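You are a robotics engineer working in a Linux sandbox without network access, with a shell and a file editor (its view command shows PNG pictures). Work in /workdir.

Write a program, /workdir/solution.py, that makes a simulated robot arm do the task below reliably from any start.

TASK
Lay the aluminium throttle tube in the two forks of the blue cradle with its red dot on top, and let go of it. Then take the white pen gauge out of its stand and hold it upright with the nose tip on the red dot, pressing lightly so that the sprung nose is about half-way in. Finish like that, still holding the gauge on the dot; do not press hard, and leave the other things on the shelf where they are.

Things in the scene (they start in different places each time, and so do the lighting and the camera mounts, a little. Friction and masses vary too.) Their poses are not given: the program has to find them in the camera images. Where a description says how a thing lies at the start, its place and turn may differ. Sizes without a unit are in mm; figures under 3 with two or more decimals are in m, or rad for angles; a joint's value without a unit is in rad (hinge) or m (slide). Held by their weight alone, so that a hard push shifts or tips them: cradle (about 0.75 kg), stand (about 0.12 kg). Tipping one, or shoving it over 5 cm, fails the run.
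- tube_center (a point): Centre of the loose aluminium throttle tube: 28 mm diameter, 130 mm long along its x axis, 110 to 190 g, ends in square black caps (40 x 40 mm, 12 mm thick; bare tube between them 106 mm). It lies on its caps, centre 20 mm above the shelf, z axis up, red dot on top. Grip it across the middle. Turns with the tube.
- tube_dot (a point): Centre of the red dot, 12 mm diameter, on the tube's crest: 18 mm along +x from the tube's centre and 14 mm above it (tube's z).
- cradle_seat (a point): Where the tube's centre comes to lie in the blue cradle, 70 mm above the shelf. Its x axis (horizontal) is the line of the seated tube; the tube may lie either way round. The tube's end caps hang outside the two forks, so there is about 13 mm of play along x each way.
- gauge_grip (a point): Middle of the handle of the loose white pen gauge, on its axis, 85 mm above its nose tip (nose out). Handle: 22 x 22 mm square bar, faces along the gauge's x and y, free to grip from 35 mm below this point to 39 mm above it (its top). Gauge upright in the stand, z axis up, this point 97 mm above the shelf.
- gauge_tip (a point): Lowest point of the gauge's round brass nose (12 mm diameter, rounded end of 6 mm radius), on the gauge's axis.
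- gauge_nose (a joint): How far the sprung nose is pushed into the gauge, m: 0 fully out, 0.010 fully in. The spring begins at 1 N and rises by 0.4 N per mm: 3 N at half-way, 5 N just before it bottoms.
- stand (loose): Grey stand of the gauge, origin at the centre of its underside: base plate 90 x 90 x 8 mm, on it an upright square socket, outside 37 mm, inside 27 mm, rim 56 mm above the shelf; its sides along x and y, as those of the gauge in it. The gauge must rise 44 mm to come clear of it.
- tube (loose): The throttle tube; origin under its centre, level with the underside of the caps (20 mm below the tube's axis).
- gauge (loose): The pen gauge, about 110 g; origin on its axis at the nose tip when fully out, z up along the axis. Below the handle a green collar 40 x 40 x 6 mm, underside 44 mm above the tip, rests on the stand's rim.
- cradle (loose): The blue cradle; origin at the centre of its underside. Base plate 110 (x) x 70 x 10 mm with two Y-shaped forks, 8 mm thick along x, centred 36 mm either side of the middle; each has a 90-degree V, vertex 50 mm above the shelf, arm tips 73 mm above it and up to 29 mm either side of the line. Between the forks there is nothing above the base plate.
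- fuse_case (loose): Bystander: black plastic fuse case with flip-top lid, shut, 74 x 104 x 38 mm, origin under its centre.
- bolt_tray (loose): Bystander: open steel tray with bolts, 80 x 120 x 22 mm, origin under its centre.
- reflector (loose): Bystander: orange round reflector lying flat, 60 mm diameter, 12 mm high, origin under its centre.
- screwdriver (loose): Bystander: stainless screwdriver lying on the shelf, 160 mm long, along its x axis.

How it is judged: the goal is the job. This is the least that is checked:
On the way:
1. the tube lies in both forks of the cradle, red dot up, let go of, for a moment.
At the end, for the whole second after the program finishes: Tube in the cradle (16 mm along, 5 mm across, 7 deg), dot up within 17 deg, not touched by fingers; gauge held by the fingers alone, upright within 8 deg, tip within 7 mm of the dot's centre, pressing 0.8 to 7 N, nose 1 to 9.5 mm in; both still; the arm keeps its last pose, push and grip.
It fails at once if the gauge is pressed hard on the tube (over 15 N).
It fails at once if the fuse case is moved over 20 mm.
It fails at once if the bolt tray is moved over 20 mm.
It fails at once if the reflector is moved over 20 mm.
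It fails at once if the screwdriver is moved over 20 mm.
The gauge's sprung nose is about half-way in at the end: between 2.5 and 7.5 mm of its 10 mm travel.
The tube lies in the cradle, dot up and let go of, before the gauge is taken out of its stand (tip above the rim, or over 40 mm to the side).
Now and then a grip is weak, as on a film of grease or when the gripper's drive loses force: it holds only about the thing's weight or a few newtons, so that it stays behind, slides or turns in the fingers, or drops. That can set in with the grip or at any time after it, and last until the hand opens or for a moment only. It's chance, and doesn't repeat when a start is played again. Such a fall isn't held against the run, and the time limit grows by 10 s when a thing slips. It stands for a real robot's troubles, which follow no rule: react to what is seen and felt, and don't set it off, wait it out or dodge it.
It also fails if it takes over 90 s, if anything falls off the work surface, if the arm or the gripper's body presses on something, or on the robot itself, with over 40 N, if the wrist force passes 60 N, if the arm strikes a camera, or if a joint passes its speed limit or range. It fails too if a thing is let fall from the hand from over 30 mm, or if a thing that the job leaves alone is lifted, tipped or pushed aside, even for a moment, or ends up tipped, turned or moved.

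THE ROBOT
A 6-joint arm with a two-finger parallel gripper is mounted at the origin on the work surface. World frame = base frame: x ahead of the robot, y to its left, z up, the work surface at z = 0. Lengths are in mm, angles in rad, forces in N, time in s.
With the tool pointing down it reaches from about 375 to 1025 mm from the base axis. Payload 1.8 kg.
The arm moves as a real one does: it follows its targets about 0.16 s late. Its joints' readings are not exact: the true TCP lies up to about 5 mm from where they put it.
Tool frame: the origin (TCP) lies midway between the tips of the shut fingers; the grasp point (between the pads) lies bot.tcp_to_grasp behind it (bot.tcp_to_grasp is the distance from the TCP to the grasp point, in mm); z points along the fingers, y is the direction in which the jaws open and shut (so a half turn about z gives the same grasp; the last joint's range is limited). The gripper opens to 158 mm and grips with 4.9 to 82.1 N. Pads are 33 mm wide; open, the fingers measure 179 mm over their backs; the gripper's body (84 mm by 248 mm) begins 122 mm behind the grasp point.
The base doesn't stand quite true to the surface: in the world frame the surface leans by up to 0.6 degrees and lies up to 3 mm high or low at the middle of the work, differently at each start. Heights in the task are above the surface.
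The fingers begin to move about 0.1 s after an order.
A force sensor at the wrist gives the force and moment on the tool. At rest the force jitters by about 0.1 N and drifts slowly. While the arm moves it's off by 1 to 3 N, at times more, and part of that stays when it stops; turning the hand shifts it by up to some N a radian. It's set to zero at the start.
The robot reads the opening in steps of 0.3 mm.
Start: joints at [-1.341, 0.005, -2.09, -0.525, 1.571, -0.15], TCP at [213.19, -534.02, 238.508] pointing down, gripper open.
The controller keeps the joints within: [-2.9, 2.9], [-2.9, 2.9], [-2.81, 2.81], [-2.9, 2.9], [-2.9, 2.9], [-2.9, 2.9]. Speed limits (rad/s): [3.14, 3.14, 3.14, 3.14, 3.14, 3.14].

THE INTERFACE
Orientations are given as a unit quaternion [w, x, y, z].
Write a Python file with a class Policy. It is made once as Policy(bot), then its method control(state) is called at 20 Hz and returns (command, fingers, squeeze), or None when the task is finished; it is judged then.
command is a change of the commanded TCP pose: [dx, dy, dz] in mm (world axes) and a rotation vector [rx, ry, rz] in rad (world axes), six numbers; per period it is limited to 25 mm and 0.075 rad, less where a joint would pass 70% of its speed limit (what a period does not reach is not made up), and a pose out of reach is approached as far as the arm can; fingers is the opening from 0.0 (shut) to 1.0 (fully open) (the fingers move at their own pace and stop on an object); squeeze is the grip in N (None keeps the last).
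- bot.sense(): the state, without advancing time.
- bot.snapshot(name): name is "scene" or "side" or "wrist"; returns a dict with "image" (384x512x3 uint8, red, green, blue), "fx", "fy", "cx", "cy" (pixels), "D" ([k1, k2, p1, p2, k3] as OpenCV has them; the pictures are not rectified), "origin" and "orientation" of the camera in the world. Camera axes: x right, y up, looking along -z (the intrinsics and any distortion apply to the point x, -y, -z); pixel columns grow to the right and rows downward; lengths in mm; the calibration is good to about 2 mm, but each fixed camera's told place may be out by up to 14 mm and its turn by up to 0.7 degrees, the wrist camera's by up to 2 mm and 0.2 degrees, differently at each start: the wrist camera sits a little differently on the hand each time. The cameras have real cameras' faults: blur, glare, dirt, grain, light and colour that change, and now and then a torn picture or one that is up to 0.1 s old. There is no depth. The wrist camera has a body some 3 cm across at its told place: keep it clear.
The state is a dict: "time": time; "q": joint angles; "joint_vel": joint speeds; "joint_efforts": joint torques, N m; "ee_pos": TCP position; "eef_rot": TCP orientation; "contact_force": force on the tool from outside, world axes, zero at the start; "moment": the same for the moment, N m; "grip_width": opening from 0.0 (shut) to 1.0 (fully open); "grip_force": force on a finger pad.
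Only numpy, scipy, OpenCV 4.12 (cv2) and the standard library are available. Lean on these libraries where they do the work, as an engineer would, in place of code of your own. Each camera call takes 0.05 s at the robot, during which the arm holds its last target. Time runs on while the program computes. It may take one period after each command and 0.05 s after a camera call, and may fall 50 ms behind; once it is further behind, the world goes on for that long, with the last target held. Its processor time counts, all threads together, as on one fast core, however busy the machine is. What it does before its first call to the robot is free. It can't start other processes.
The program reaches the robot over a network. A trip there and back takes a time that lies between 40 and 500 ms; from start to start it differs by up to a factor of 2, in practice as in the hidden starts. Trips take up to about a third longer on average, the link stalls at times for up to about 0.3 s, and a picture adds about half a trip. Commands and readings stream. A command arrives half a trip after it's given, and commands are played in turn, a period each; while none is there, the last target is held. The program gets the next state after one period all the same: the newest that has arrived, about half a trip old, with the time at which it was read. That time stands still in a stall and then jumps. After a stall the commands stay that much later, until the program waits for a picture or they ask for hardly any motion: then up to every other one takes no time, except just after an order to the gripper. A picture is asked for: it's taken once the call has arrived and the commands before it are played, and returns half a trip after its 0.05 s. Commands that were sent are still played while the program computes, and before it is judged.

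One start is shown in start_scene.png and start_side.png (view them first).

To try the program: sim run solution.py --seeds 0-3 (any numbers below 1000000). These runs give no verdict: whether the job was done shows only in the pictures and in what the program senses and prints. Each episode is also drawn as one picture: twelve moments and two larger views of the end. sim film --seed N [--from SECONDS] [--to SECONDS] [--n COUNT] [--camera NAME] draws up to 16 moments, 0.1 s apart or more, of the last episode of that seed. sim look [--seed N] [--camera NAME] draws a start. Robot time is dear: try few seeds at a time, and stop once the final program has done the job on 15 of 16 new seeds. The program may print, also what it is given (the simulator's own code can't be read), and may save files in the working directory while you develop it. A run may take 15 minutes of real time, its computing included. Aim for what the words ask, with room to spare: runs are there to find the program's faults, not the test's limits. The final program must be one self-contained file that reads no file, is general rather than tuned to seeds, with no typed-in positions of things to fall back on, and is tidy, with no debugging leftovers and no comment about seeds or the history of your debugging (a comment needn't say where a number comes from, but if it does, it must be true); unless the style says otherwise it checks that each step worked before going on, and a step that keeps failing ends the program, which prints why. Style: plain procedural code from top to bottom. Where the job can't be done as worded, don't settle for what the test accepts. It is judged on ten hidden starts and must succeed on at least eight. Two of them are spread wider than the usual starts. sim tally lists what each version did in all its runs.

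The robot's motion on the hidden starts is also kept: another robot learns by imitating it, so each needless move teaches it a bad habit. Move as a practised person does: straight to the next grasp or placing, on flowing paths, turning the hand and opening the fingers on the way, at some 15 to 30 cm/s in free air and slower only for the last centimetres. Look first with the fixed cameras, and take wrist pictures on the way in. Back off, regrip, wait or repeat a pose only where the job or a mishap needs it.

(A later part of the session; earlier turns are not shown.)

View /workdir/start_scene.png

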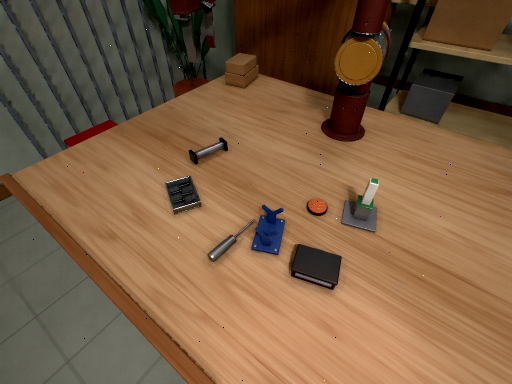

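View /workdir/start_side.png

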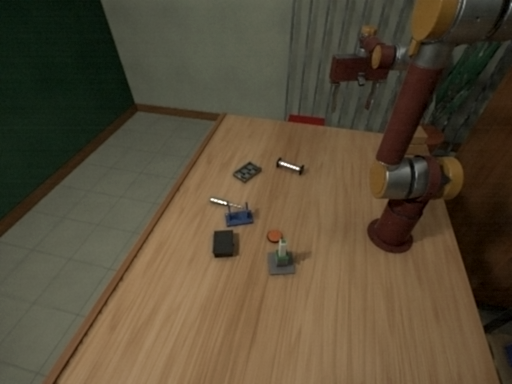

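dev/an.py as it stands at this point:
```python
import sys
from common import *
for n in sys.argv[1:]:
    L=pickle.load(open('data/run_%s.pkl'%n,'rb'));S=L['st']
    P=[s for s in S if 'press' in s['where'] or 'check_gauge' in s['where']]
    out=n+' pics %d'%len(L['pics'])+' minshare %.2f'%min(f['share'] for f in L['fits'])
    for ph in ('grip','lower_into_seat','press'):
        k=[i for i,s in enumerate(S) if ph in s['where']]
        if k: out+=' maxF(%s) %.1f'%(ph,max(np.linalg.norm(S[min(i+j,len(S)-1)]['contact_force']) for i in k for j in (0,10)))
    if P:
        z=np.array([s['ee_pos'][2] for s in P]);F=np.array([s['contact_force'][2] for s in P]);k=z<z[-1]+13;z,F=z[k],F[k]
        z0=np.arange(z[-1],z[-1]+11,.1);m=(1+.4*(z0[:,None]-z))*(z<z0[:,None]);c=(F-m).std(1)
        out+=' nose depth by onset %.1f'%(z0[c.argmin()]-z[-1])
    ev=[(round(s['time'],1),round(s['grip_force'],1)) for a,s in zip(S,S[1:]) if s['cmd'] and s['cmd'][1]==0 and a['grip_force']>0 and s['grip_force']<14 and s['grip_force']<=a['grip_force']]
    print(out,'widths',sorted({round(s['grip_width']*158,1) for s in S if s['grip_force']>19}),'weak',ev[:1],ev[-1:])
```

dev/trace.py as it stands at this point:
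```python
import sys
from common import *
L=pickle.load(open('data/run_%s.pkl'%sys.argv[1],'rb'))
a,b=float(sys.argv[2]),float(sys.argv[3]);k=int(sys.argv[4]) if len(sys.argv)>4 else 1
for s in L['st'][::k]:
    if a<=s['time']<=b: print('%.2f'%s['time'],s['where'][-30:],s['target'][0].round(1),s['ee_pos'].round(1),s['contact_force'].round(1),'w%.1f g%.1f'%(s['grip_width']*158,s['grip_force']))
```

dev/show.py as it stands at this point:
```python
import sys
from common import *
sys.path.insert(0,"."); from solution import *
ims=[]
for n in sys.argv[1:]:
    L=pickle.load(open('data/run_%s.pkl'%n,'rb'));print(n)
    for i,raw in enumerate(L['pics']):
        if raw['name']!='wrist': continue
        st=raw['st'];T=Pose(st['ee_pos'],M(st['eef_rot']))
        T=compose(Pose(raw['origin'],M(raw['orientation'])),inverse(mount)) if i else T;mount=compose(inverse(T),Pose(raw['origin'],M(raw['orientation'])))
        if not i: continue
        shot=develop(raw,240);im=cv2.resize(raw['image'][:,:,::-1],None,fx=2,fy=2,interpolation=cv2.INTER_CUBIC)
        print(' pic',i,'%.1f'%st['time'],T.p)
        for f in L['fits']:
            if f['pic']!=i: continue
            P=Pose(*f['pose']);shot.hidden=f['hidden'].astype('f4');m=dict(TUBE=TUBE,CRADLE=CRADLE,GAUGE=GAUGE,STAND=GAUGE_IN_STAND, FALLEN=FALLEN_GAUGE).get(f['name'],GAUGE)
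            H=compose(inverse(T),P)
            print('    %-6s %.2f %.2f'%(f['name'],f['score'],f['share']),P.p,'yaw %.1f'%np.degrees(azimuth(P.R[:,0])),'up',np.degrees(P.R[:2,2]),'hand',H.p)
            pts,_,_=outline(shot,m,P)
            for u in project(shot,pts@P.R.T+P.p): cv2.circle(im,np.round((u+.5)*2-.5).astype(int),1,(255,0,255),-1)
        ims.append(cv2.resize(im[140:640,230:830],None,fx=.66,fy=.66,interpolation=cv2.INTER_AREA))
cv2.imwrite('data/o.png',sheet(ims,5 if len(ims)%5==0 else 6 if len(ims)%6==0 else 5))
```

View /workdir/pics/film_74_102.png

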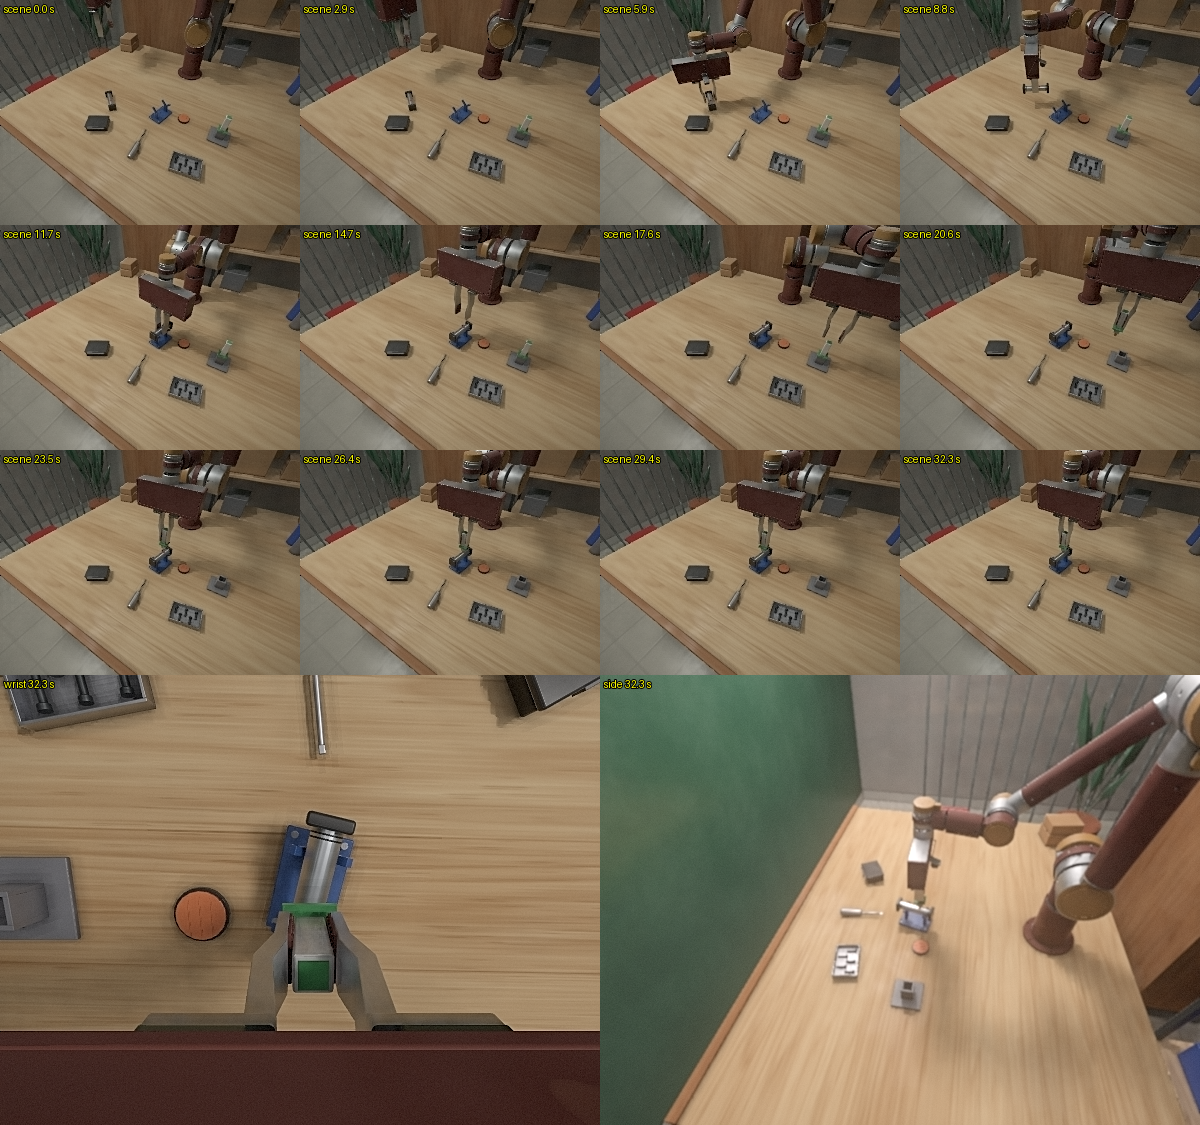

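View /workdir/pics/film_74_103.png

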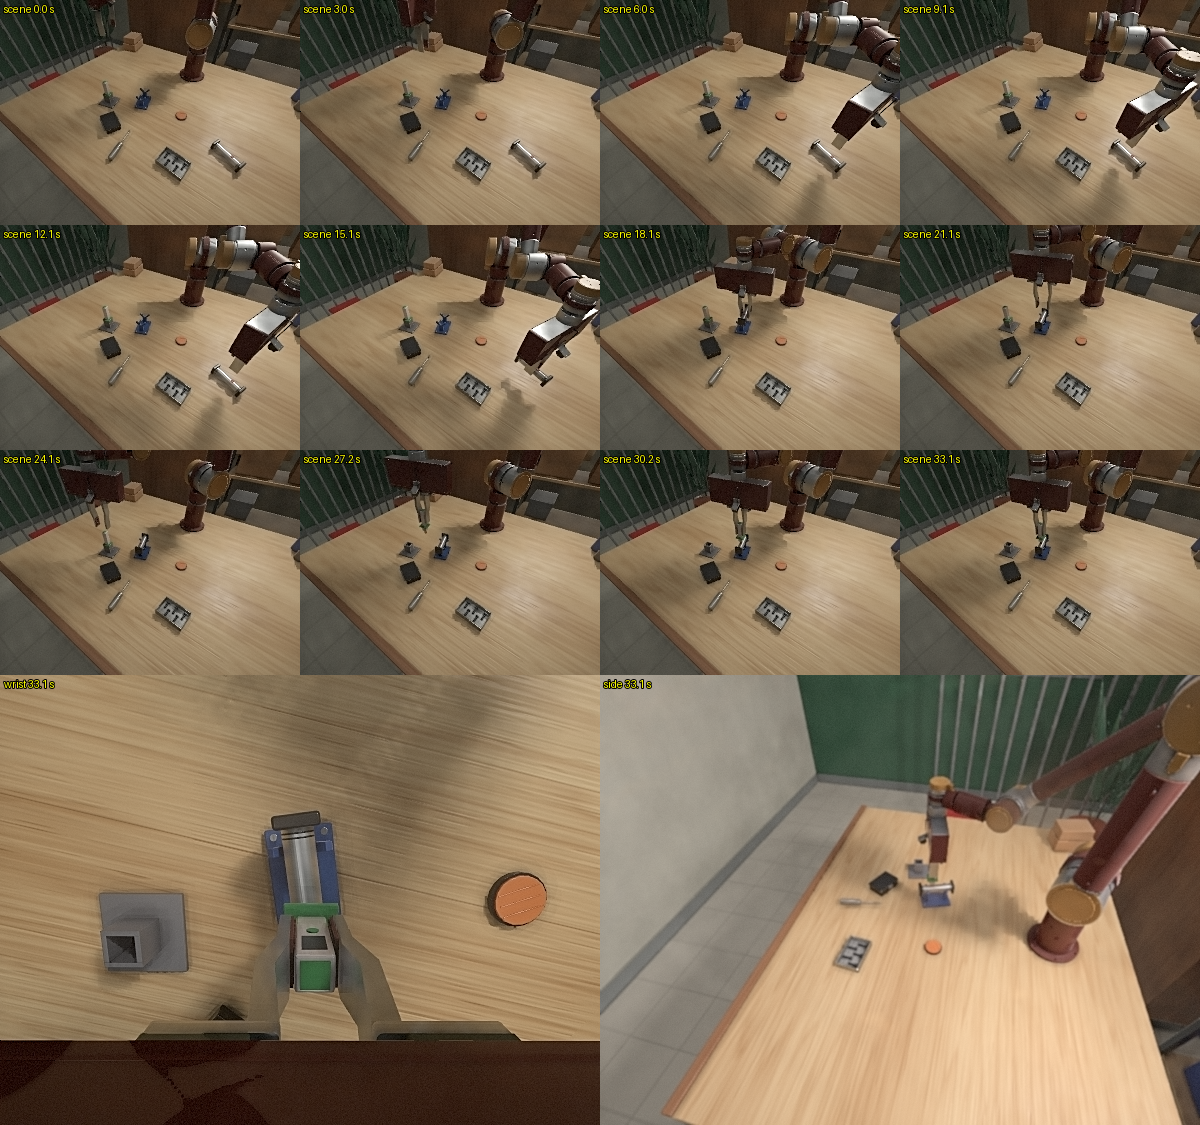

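```bash
cd /workdir && sim film --seed 102 --from 23 --to 32 --n 12 --camera side; cat solution.py dev/tail.py > dev/try.py; sim run dev/try.py --seeds 102 | tee data/last.txt; p=$(grep -o 'run_[0-9]*' data/last.txt | cut -c5-); python3 dev/an.py $p; python3 dev/trace.py $p 22 34 4
```

```bash
cd /workdir && sim run solution.py --seeds 104-107
```

```text
picture: /workdir/pics/part_4_102.png
seed 102: ran (28.92 s, 1.31 s of it while the program computed)
  peaks (forces smoothed over 0.04 s; joint_speed as a share of its limit): {'wrist_N': 20.2, 'joint_speed': 0.36}
  printed:
    Gauge 0.6 mm from the dot, 0.3 deg from upright, pressing 2.9 N; dot 6 deg from the top.
    Done.
    /workdir/data/run_1980.pkl
seed 102 drawn, picture: /workdir/pics/film_75_102.png
1 run
1980 pics 9 minshare 0.57 maxF(grip) 5.9 maxF(lower_into_seat) 21.0 maxF(press) 2.0 nose depth by onset 4.7 widths [22.0, 27.7] weak [] []
22.52 hold_gauge_on_dot/press [441.5  88.6 195.9] [440.2  94.5 197.9] [ 0.2  0.2 -1.3] w22.0 g20.0
22.73 hold_gauge_on_dot/press [448.6  56.6 186.8] [440.2  94.5 197.9] [ 0.1  0.3 -1.3] w22.0 g20.0
22.90 hold_gauge_on_dot/press [454.4  30.2 173. ] [440.3  94.2 197.9] [-0.1  0.8 -1.2] w22.0 g20.0
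23.12 hold_gauge_on_dot/press [455.1  27.2 160.7] [442.5  77.7 192.3] [-0.1  1.4 -1.3] w22.0 g20.0
23.27 hold_gauge_on_dot/press [455.1  27.2 154.7] [448.5  53.9 184.9] [ 0.3  0.1 -1. ] w22.0 g20.0
23.51 hold_gauge_on_dot/press [455.1  27.2 151.9] [453.9  29.6 169.1] [ 0.  -0.8 -0.9] w22.0 g20.0
23.73 hold_gauge_on_dot/press [455.1  27.2 149.3] [454.7  27.7 158.5] [-0.1 -0.1 -1.6] w22.0 g20.0
23.91 hold_gauge_on_dot/press [455.1  27.2 146.7] [455.1  27.5 154.3] [-0.2 -0.2 -1.1] w22.0 g20.0
24.11 hold_gauge_on_dot/press [455.1  27.2 144.1] [455.3  27.4 151.6] [ 0.  -0.2 -1.3] w22.0 g20.0
24.29 hold_gauge_on_dot/press [455.1  27.2 141.5] [455.1  27.4 149.2] [-0.1  0.1 -1.2] w22.0 g20.0
24.45 hold_gauge_on_dot/press [455.1  27.2 139.7] [455.3  27.3 147.8] [ 0.   0.1 -0.8] w22.0 g20.0
24.73 hold_gauge_on_dot/press [455.1  27.2 139.7] [455.1  27.2 144.1] [ 0.1 -0.2 -1.2] w22.0 g20.0
24.91 hold_gauge_on_dot/press [455.1  27.2 139.1] [455.5  27.  142. ] [-0.3 -0.1  0.2] w22.0 g20.0
25.10 hold_gauge_on_dot/press [455.1  27.2 138.7] [455.7  27.  140.3] [-0.1  0.3  0.8] w22.0 g20.0
25.32 hold_gauge_on_dot/press [455.1  27.2 138.7] [455.6  27.  140.1] [-0.1  0.3  0.7] w22.0 g20.0
25.48 hold_gauge_on_dot/press [455.1  27.2 137.7] [455.4  27.  139.6] [0.1 0.2 1. ] w22.0 g20.0
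25.71 hold_gauge_on_dot/press [455.1  27.2 137.7] [455.3  27.  138.8] [0.3 0.2 1.2] w22.0 g20.0
25.86 hold_gauge_on_dot/press [455.1  27.2 137.7] [455.3  27.  138.6] [ 0.1 -0.1  1.4] w22.0 g20.0
26.12 hold_gauge_on_dot/press [455.1  27.2 137.7] [455.3  27.  137.8] [0.3 0.  1.5] w22.0 g20.0
26.32 on_dot/check_gauge/glance/hold [455.1  27.2 137.7] [455.2  27.  137.8] [ 0.3 -0.1  1.6] w22.0 g20.0
27.18 _gauge_on_dot/check_gauge/hold [455.1  27.2 137.7] [455.2  27.  137.7] [0.2 0.1 1.7] w22.0 g20.0
```

```text
seed 104: ran (26.69 s, 1.48 s of it while the program computed)
  peaks (forces smoothed over 0.04 s; joint_speed as a share of its limit): {'wrist_N': 13.12, 'joint_speed': 0.56}
  printed:
    Gauge 0.4 mm from the dot, 0.0 deg from upright, pressing 3.2 N; dot 3 deg from the top.
    Done.
seed 105: ran (26.49 s, 0.99 s of it while the program computed)
  peaks (forces smoothed over 0.04 s; joint_speed as a share of its limit): {'wrist_N': 19.32, 'joint_speed': 0.52}
  printed:
    Gauge 0.6 mm from the dot, 0.2 deg from upright, pressing 3.2 N; dot 2 deg from the top.
    Done.
seed 106: ran (29.68 s, 1.37 s of it while the program computed)
  peaks (forces smoothed over 0.04 s; joint_speed as a share of its limit): {'wrist_N': 18.17, 'joint_speed': 0.45}
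  printed:
    Gauge 0.8 mm from the dot, 0.3 deg from upright, pressing 3.4 N; dot 4 deg from the top.
    Done.
seed 107: ran (24.98 s, 1.3 s of it while the program computed)
  peaks (forces smoothed over 0.04 s; joint_speed as a share of its limit): {'wrist_N': 17.13, 'joint_speed': 0.47}
  printed:
    Gauge 0.3 mm from the dot, 0.1 deg from upright, pressing 2.8 N; dot 0 deg from the top.
    Done.
seed 104 drawn, picture: /workdir/pics/film_79_104.png
seed 105 drawn, picture: /workdir/pics/film_79_105.png
seed 106 drawn, picture: /workdir/pics/film_79_106.png
seed 107 drawn, picture: /workdir/pics/film_79_107.png
4 run
```

View /workdir/pics/part_4_102.png

```bash
cd /workdir && sim run solution.py --seeds 108-111
```

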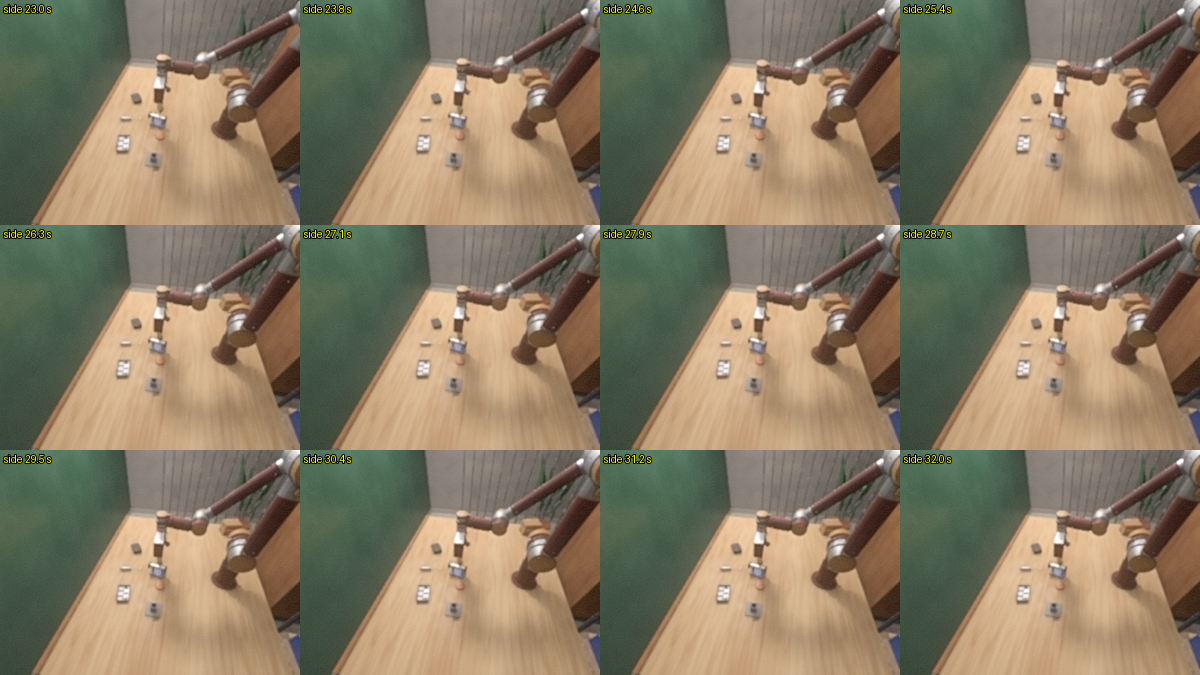

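```text
seed 108: ran (27.05 s, 1.25 s of it while the program computed)
  peaks (forces smoothed over 0.04 s; joint_speed as a share of its limit): {'wrist_N': 4.55, 'joint_speed': 0.47}
  printed:
    Gauge 0.1 mm from the dot, 0.0 deg from upright, pressing 2.9 N; dot 3 deg from the top.
    Done.
seed 109: ran (40.78 s, 2.02 s of it while the program computed)
  peaks (forces smoothed over 0.04 s; joint_speed as a share of its limit): {'wrist_N': 19.67, 'joint_speed': 0.55}
  printed:
    Gauge 5.2 mm from the dot, 0.0 deg from upright, pressing 2.8 N; dot 4 deg from the top.
    Gauge 4.3 mm from the dot, 0.1 deg from upright, pressing 2.8 N; dot 4 deg from the top.
    Gauge 4.3 mm from the dot, 0.1 deg from upright, pressing 2.7 N; dot 4 deg from the top.
    Stopped: the gauge doesn't stay upright on the dot.
seed 110: ran (28.75 s, 1.17 s of it while the program computed)
  peaks (forces smoothed over 0.04 s; joint_speed as a share of its limit): {'wrist_N': 14.88, 'joint_speed': 0.22}
  printed:
    Gauge 0.8 mm from the dot, 0.2 deg from upright, pressing 3.1 N; dot 4 deg from the top.
    Done.
seed 111: ran (29.61 s, 1.33 s of it while the program computed)
  peaks (forces smoothed over 0.04 s; joint_speed as a share of its limit): {'wrist_N': 14.68, 'joint_speed': 0.46}
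  printed:
    Gauge 0.8 mm from the dot, 0.2 deg from upright, pressing 2.9 N; dot 1 deg from the top.
    Done.
seed 108 drawn, picture: /workdir/pics/film_83_108.png
seed 109 drawn, picture: /workdir/pics/film_83_109.png
seed 110 drawn, picture: /workdir/pics/film_83_110.png
seed 111 drawn, picture: /workdir/pics/film_83_111.png
4 run
```

```bash
cd /workdir && sim run dev/try.py --seeds 109 | tee data/last.txt; p=$(grep -o 'run_[0-9]*' data/last.txt | cut -c5-); python3 dev/an.py $p; python3 dev/show.py $p; python3 dev/trace.py $p 20 30 5; python3 - <<E
import pickle,numpy as np
np.set_printoptions(precision=2,suppress=True)
L=pickle.load(open('data/run_$p.pkl','rb'))
for s in L['st'][::20]: print('%.1f'%s['time'],s['where'][-20:],s['target'][0],np.array(s['ee_pos']),np.array(s['q']))
E
```

View /workdir/data/o.png

```text
seed 109: ran (34.97 s, 1.73 s of it while the program computed)
  peaks (forces smoothed over 0.04 s; joint_speed as a share of its limit): {'wrist_N': 17.92, 'joint_speed': 0.55}
  printed:
    Gauge 3.8 mm from the dot, 0.1 deg from upright, pressing 3.0 N; dot 4 deg from the top.
    Done.
    /workdir/data/run_11342.pkl
seed 109 drawn, picture: /workdir/pics/film_84_109.png
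1 run
11342 pics 12 minshare 0.46 maxF(grip) 3.6 maxF(lower_into_seat) 17.9 maxF(press) 3.4 nose depth by onset 5.0 widths [22.0, 27.7] weak [] []
11342
 pic 3 5.4 [428.88 167.47 114.39]
    TUBE   0.80 0.85 [423.36 149.27  21.72] yaw 79.9 up [-0.02 -0.04] hand [18.87 -0.41 92.7 ]
 pic 4 10.0 [437.7   71.98  94.43]
    TUBE   0.70 0.94 [437.39  69.55 108.36] yaw -18.6 up [ 0.99 -0.13] hand [  0.38   2.43 -13.92]
    TUBE   0.69 0.95 [437.15  69.56 107.37] yaw -18.6 up [ 2.03 -0.4 ] hand [  0.15   2.5  -12.94]
    CRADLE 0.75 0.91 [461.39 -39.41  70.97] yaw 170.2 up [-0.12  0.07] hand [57.87 98.11 23.33]
 pic 5 14.3 [459.44 -38.77 162.29]
    CRADLE 0.42 0.83 [457.19 -38.66  70.86] yaw 170.5 up [0.01 0.03] hand [-2.18  0.3  91.44]
    TUBE   0.61 0.94 [466.51 -39.65  71.44] yaw -9.5 up [ 0.04 -0.03] hand [ 7.18 -0.32 90.85]
 pic 6 16.4 [ 435.98 -250.51  176.33]
    STAND  0.86 0.97 [ 437.91 -262.99   85.72] yaw 14.4 up [-0.03 -0.11] hand [-8.99  8.51 90.64]
    GAUGE  0.86 0.93 [ 437.97 -263.2    85.48] yaw 14.3 up [-0.11 -0.07] hand [-9.13  8.68 90.88]
 pic 7 21.2 [ 469.92 -112.74  200.12]
    GAUGE  0.55 0.98 [ 467.08 -116.05  211.49] yaw 14.2 up [-0.12  0.06] hand [ -3.54   2.5  -11.37]
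    GAUGE  0.50 0.98 [ 469.91 -115.09  219.55] yaw 14.2 up [0.94 0.46] hand [ -0.54   2.28 -19.42]
    CRADLE 0.52 0.98 [464.54 -38.79  70.98] yaw 170.4 up [-0.   -0.02] hand [ 12.71 -72.99 129.17]
    TUBE   0.70 0.89 [466.79 -38.69  70.94] yaw -9.5 up [0.32 1.89] hand [ 14.92 -72.54 129.21]
 pic 8 25.9 [485.91 -37.84 139.93]
    GAUGE  0.38 0.46 [484.02 -36.6  159.19] yaw 14.3 up [ 0.03 -0.04] hand [ -1.12  -1.74 -19.28]
    GAUGE  0.38 0.85 [484.43 -38.25 157.97] yaw 14.2 up [ 0.53 -2.58] hand [ -1.16  -0.03 -18.07]
 pic 9 26.6 [485.91 -37.83 139.93]
    GAUGE  0.37 0.48 [483.95 -36.28 159.18] yaw 14.3 up [ 0.01 -0.  ] hand [ -1.11  -2.06 -19.27]
    GAUGE  0.37 0.86 [484.43 -38.24 157.96] yaw 14.2 up [ 0.53 -2.58] hand [ -1.16  -0.04 -18.06]
 pic 10 28.3 [ 470.29 -108.24  199.36]
    GAUGE  0.54 0.96 [ 470.17 -110.77  218.41] yaw 14.3 up [0.97 0.49] hand [ -0.71   2.4  -19.05]
    GAUGE  0.52 0.98 [ 469.74 -110.8   217.12] yaw 14.3 up [0.71 0.35] hand [ -1.14   2.32 -17.76]
    CRADLE 0.54 0.99 [464.76 -38.8   71.03] yaw 170.4 up [-0.01 -0.01] hand [ 11.7  -68.48 128.43]
    TUBE   0.71 0.89 [466.83 -38.68  71.04] yaw -9.4 up [0.61 3.66] hand [ 13.73 -68.09 128.42]
 pic 11 33.0 [486.31 -38.1  140.15]
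    GAUGE  0.38 0.59 [484.59 -37.07 158.87] yaw 14.4 up [-0.09 -0.07] hand [ -0.99  -1.52 -18.74]
    GAUGE  0.37 0.86 [484.73 -38.67 157.88] yaw 14.3 up [ 0.38 -2.64] hand [ -1.27   0.08 -17.76]
20.20 _gauge_on_dot/fetch_gauge/move [ 462.5 -144.8  199.2] [ 436.5 -256.1  183.1] [ 0.1 -2.  -1.2] w22.0 g20.0
20.29 _gauge_on_dot/fetch_gauge/move [ 469.3 -111.9  199.2] [ 438.9 -244.2  191.1] [-0.9 -2.4 -0.9] w22.0 g20.0
20.69 /aim_gauge/observe/glance/hold [ 469.7 -110.4  199.2] [ 459.  -162.6  200.1] [-1.1 -3.6 -1.9] w22.0 g20.0
21.63 hold_gauge_on_dot/press [ 471.  -104.4  197.1] [ 469.7 -110.4  199.2] [ 0.  -0.3 -2.3] w22.0 g20.0
21.94 hold_gauge_on_dot/press [480.3 -62.5 181.1] [ 469.6 -110.4  199.2] [ 0.2 -0.4 -2.3] w22.0 g20.0
22.19 hold_gauge_on_dot/press [485.5 -38.7 161.8] [ 469.8 -101.7  196.6] [-1.  -1.6 -2.4] w22.0 g20.0
22.45 hold_gauge_on_dot/press [485.7 -38.2 150. ] [480.2 -59.7 180.3] [ 0.6  0.2 -2.9] w22.0 g20.0
22.68 hold_gauge_on_dot/press [485.7 -38.2 146.1] [484.8 -39.5 162.5] [ 0.4  0.7 -2.4] w22.0 g20.0
22.95 hold_gauge_on_dot/press [485.7 -38.2 142.8] [485.5 -38.4 149.9] [-0.1 -0.4 -2.1] w22.0 g20.0
23.20 hold_gauge_on_dot/press [485.7 -38.2 139.6] [485.9 -38.4 146.1] [ 0.2 -0.3 -2.1] w22.0 g20.0
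23.41 hold_gauge_on_dot/press [485.7 -38.2 136.3] [486.1 -38.4 143.5] [-0.3 -0.2 -0.7] w22.0 g20.0
23.68 hold_gauge_on_dot/press [485.7 -38.2 138.3] [486.3 -38.4 140.2] [-0.1 -0.   0.2] w22.0 g20.0
23.94 hold_gauge_on_dot/press [485.7 -38.2 139.4] [486.3 -38.4 137. ] [0.4 0.1 1.7] w22.0 g20.0
24.14 hold_gauge_on_dot/press [485.7 -38.2 139.4] [486.3 -38.4 136.8] [ 0.4 -0.2  1.6] w22.0 g20.0
24.45 hold_gauge_on_dot/press [485.7 -38.2 139.4] [484.5 -37.8 137.6] [ 0.8 -0.2  1.7] w22.0 g20.0
24.68 hold_gauge_on_dot/press [485.7 -38.2 139.4] [484.4 -37.7 138.2] [ 0.3 -0.1  1.3] w22.0 g20.0
24.95 hold_gauge_on_dot/press [485.7 -38.2 139.4] [485.  -37.9 138.8] [-0.2 -0.   0.9] w22.0 g20.0
25.19 hold_gauge_on_dot/press [485.7 -38.2 139.4] [485.3 -38.  139.2] [-0.3  0.1  0.9] w22.0 g20.0
25.43 on_dot/check_gauge/glance/hold [485.7 -38.2 139.4] [485.4 -37.9 139.3] [-0.2 -0.2  0.8] w22.0 g20.0
26.82 hold_gauge_on_dot/move [485.5 -37.9 141. ] [485.5 -37.9 139.3] [-0.3 -0.3  0.9] w22.0 g20.0
27.06 hold_gauge_on_dot/move [485.  -40.1 164.4] [485.5 -37.9 139.3] [-0.2 -0.2  1. ] w22.0 g20.0
27.33 hold_gauge_on_dot/move [477.5 -74.2 190.9] [484.7 -37.5 143.8] [ 0.2  0.3 -1.7] w22.0 g20.0
27.57 hold_gauge_on_dot/move [ 470.1 -108.2  198.8] [483.8 -40.5 169.8] [ 0.9  1.5 -2.2] w22.0 g20.0
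27.81 /aim_gauge/observe/glance/hold [ 469.7 -110.4  199.2] [477.2 -75.2 192. ] [ 0.7 -0.8 -1.9] w22.0 g20.0
28.83 hold_gauge_on_dot/press [ 471.  -104.4  197.1] [ 469.8 -110.6  199.3] [ 0.  -0.2 -2.2] w22.0 g20.0
29.08 hold_gauge_on_dot/press [480.3 -62.4 181.4] [ 469.8 -110.7  199.3] [-0.  -0.3 -2.2] w22.0 g20.0
29.31 hold_gauge_on_dot/press [485.5 -38.6 162.3] [ 471.6 -106.7  199.7] [-0.   0.5 -3.1] w22.0 g20.0
29.59 hold_gauge_on_dot/press [485.7 -38.  150.5] [481.5 -63.4 182.6] [-0.   0.6 -2.4] w22.0 g20.0
29.84 hold_gauge_on_dot/press [485.7 -38.  146.5] [486.2 -41.  163.3] [ 0.6 -0.7 -1.9] w22.0 g20.0
0.0 tube/sight_tube/move [ 213.25 -533.88  238.48] [ 211.71 -527.34  229.65] [-1.34  0.01 -2.1  -0.52  1.57 -0.15]
2.5 tube/sight_tube/move [ 305.28 -333.25  201.29] [ 255.77 -438.22  219.66] [-1.21 -0.12 -2.26 -0.56  1.57  0.08]
3.5 tube/sight_tube/move [405.59 -78.26 154.86] [ 360.44 -211.23  178.61] [-0.74 -0.29 -2.5  -0.64  1.57  0.79]
4.5 tube/sight_tube/move [429.87 166.13 113.96] [416.43  61.25 131.07] [-0.06 -0.16 -2.56 -0.83  1.57  1.73]
6.1 /seat_tube/grip/move [423.6  150.27  41.67] [432.27 169.2  112.29] [ 0.19  0.   -2.5  -0.93  1.57  2.06]
7.1 /seat_tube/grip/hold [423.48 149.91   7.72] [424.25 151.47   9.  ] [ 0.15  0.35 -2.58 -1.37  1.57  1.9 ]
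8.1 _tube/seat_tube/move [425.36 142.41  91.53] [420.23 149.07  21.81] [ 0.15  0.29 -2.59 -1.3   1.57  1.9 ]
9.1 _tube/seat_tube/move [441.9   76.62  97.67] [427.24 109.7   90.98] [ 0.05  0.02 -2.56 -1.    1.57  1.07]
10.6 tube/lower_into_seat [456.61  -7.8   93.74] [443.17  70.5   97.89] [-0.04  0.01 -2.54 -0.99  1.57  0.28]
11.6 tube/lower_into_seat [461.56 -36.97  60.52] [465.06 -37.95  77.57] [-0.27  0.12 -2.53 -1.09  1.57 -0.1 ]
12.6 lower_into_seat/hold [461.56 -36.97  58.83] [463.9  -36.42  59.34] [-0.27  0.18 -2.54 -1.17  1.57 -0.1 ]
13.6 tube/sight_tube/move [461.39 -39.41 164.47] [456.49 -36.26  81.17] [-0.27  0.09 -2.53 -1.05  1.57 -0.1 ]
15.2 dot/fetch_gauge/move [ 443.83 -181.77  170.55] [456.9  -77.12 166.07] [-0.35 -0.14 -2.43 -0.72  1.57 -0.39]
16.7 etch_gauge/grip/move [ 435.66 -252.38  171.62] [ 435.31 -250.68  173.53] [-0.69 -0.06 -2.34 -0.71  1.57 -1.64]
17.7 etch_gauge/grip/move [ 437.91 -262.99   85.11] [ 439.69 -263.86  154.6 ] [-0.71  0.01 -2.34 -0.78  1.57 -1.03]
18.7 dot/fetch_gauge/move [ 437.91 -262.99   74.26] [ 438.23 -263.6    74.84] [-0.71  0.21 -2.41 -1.05  1.57 -0.96]
19.7 dot/fetch_gauge/move [ 439.06 -257.48  185.37] [ 435.25 -261.21  100.83] [-0.71  0.13 -2.4  -0.95  1.57 -0.96]
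20.7 /observe/glance/hold [ 469.66 -110.37  199.22] [ 459.   -162.6   200.07] [-0.52 -0.15 -2.34 -0.62  1.57 -0.76]
22.4 d_gauge_on_dot/press [485.66 -38.19 150.  ] [480.16 -59.72 180.33] [-0.31 -0.12 -2.38 -0.7   1.58 -0.56]
23.4 d_gauge_on_dot/press [485.66 -38.19 136.31] [486.07 -38.37 143.5 ] [-0.27 -0.03 -2.42 -0.84  1.58 -0.51]
24.4 d_gauge_on_dot/press [485.66 -38.19 139.45] [484.51 -37.81 137.62] [-0.27 -0.02 -2.43 -0.86  1.58 -0.51]
25.4 ck_gauge/glance/hold [485.66 -38.19 139.45] [485.45 -37.95 139.28] [-0.26 -0.02 -2.43 -0.85  1.58 -0.51]
27.6 ld_gauge_on_dot/move [ 470.12 -108.24  198.78] [483.81 -40.5  169.8 ] [-0.27 -0.09 -2.39 -0.74  1.58 -0.53]
29.3 d_gauge_on_dot/press [485.53 -38.57 162.26] [ 471.61 -106.69  199.73] [-0.4  -0.15 -2.35 -0.62  1.57 -0.65]
30.3 d_gauge_on_dot/press [485.65 -38.03 140.04] [486.14 -38.57 146.9 ] [-0.27 -0.04 -2.42 -0.83  1.59 -0.52]
31.3 d_gauge_on_dot/press [485.65 -38.03 138.9 ] [486.5  -38.4  137.52] [-0.27 -0.01 -2.43 -0.86  1.59 -0.52]
32.3 d_gauge_on_dot/press [485.65 -38.03 138.96] [484.99 -37.91 139.55] [-0.27 -0.02 -2.43 -0.85  1.59 -0.52]
```

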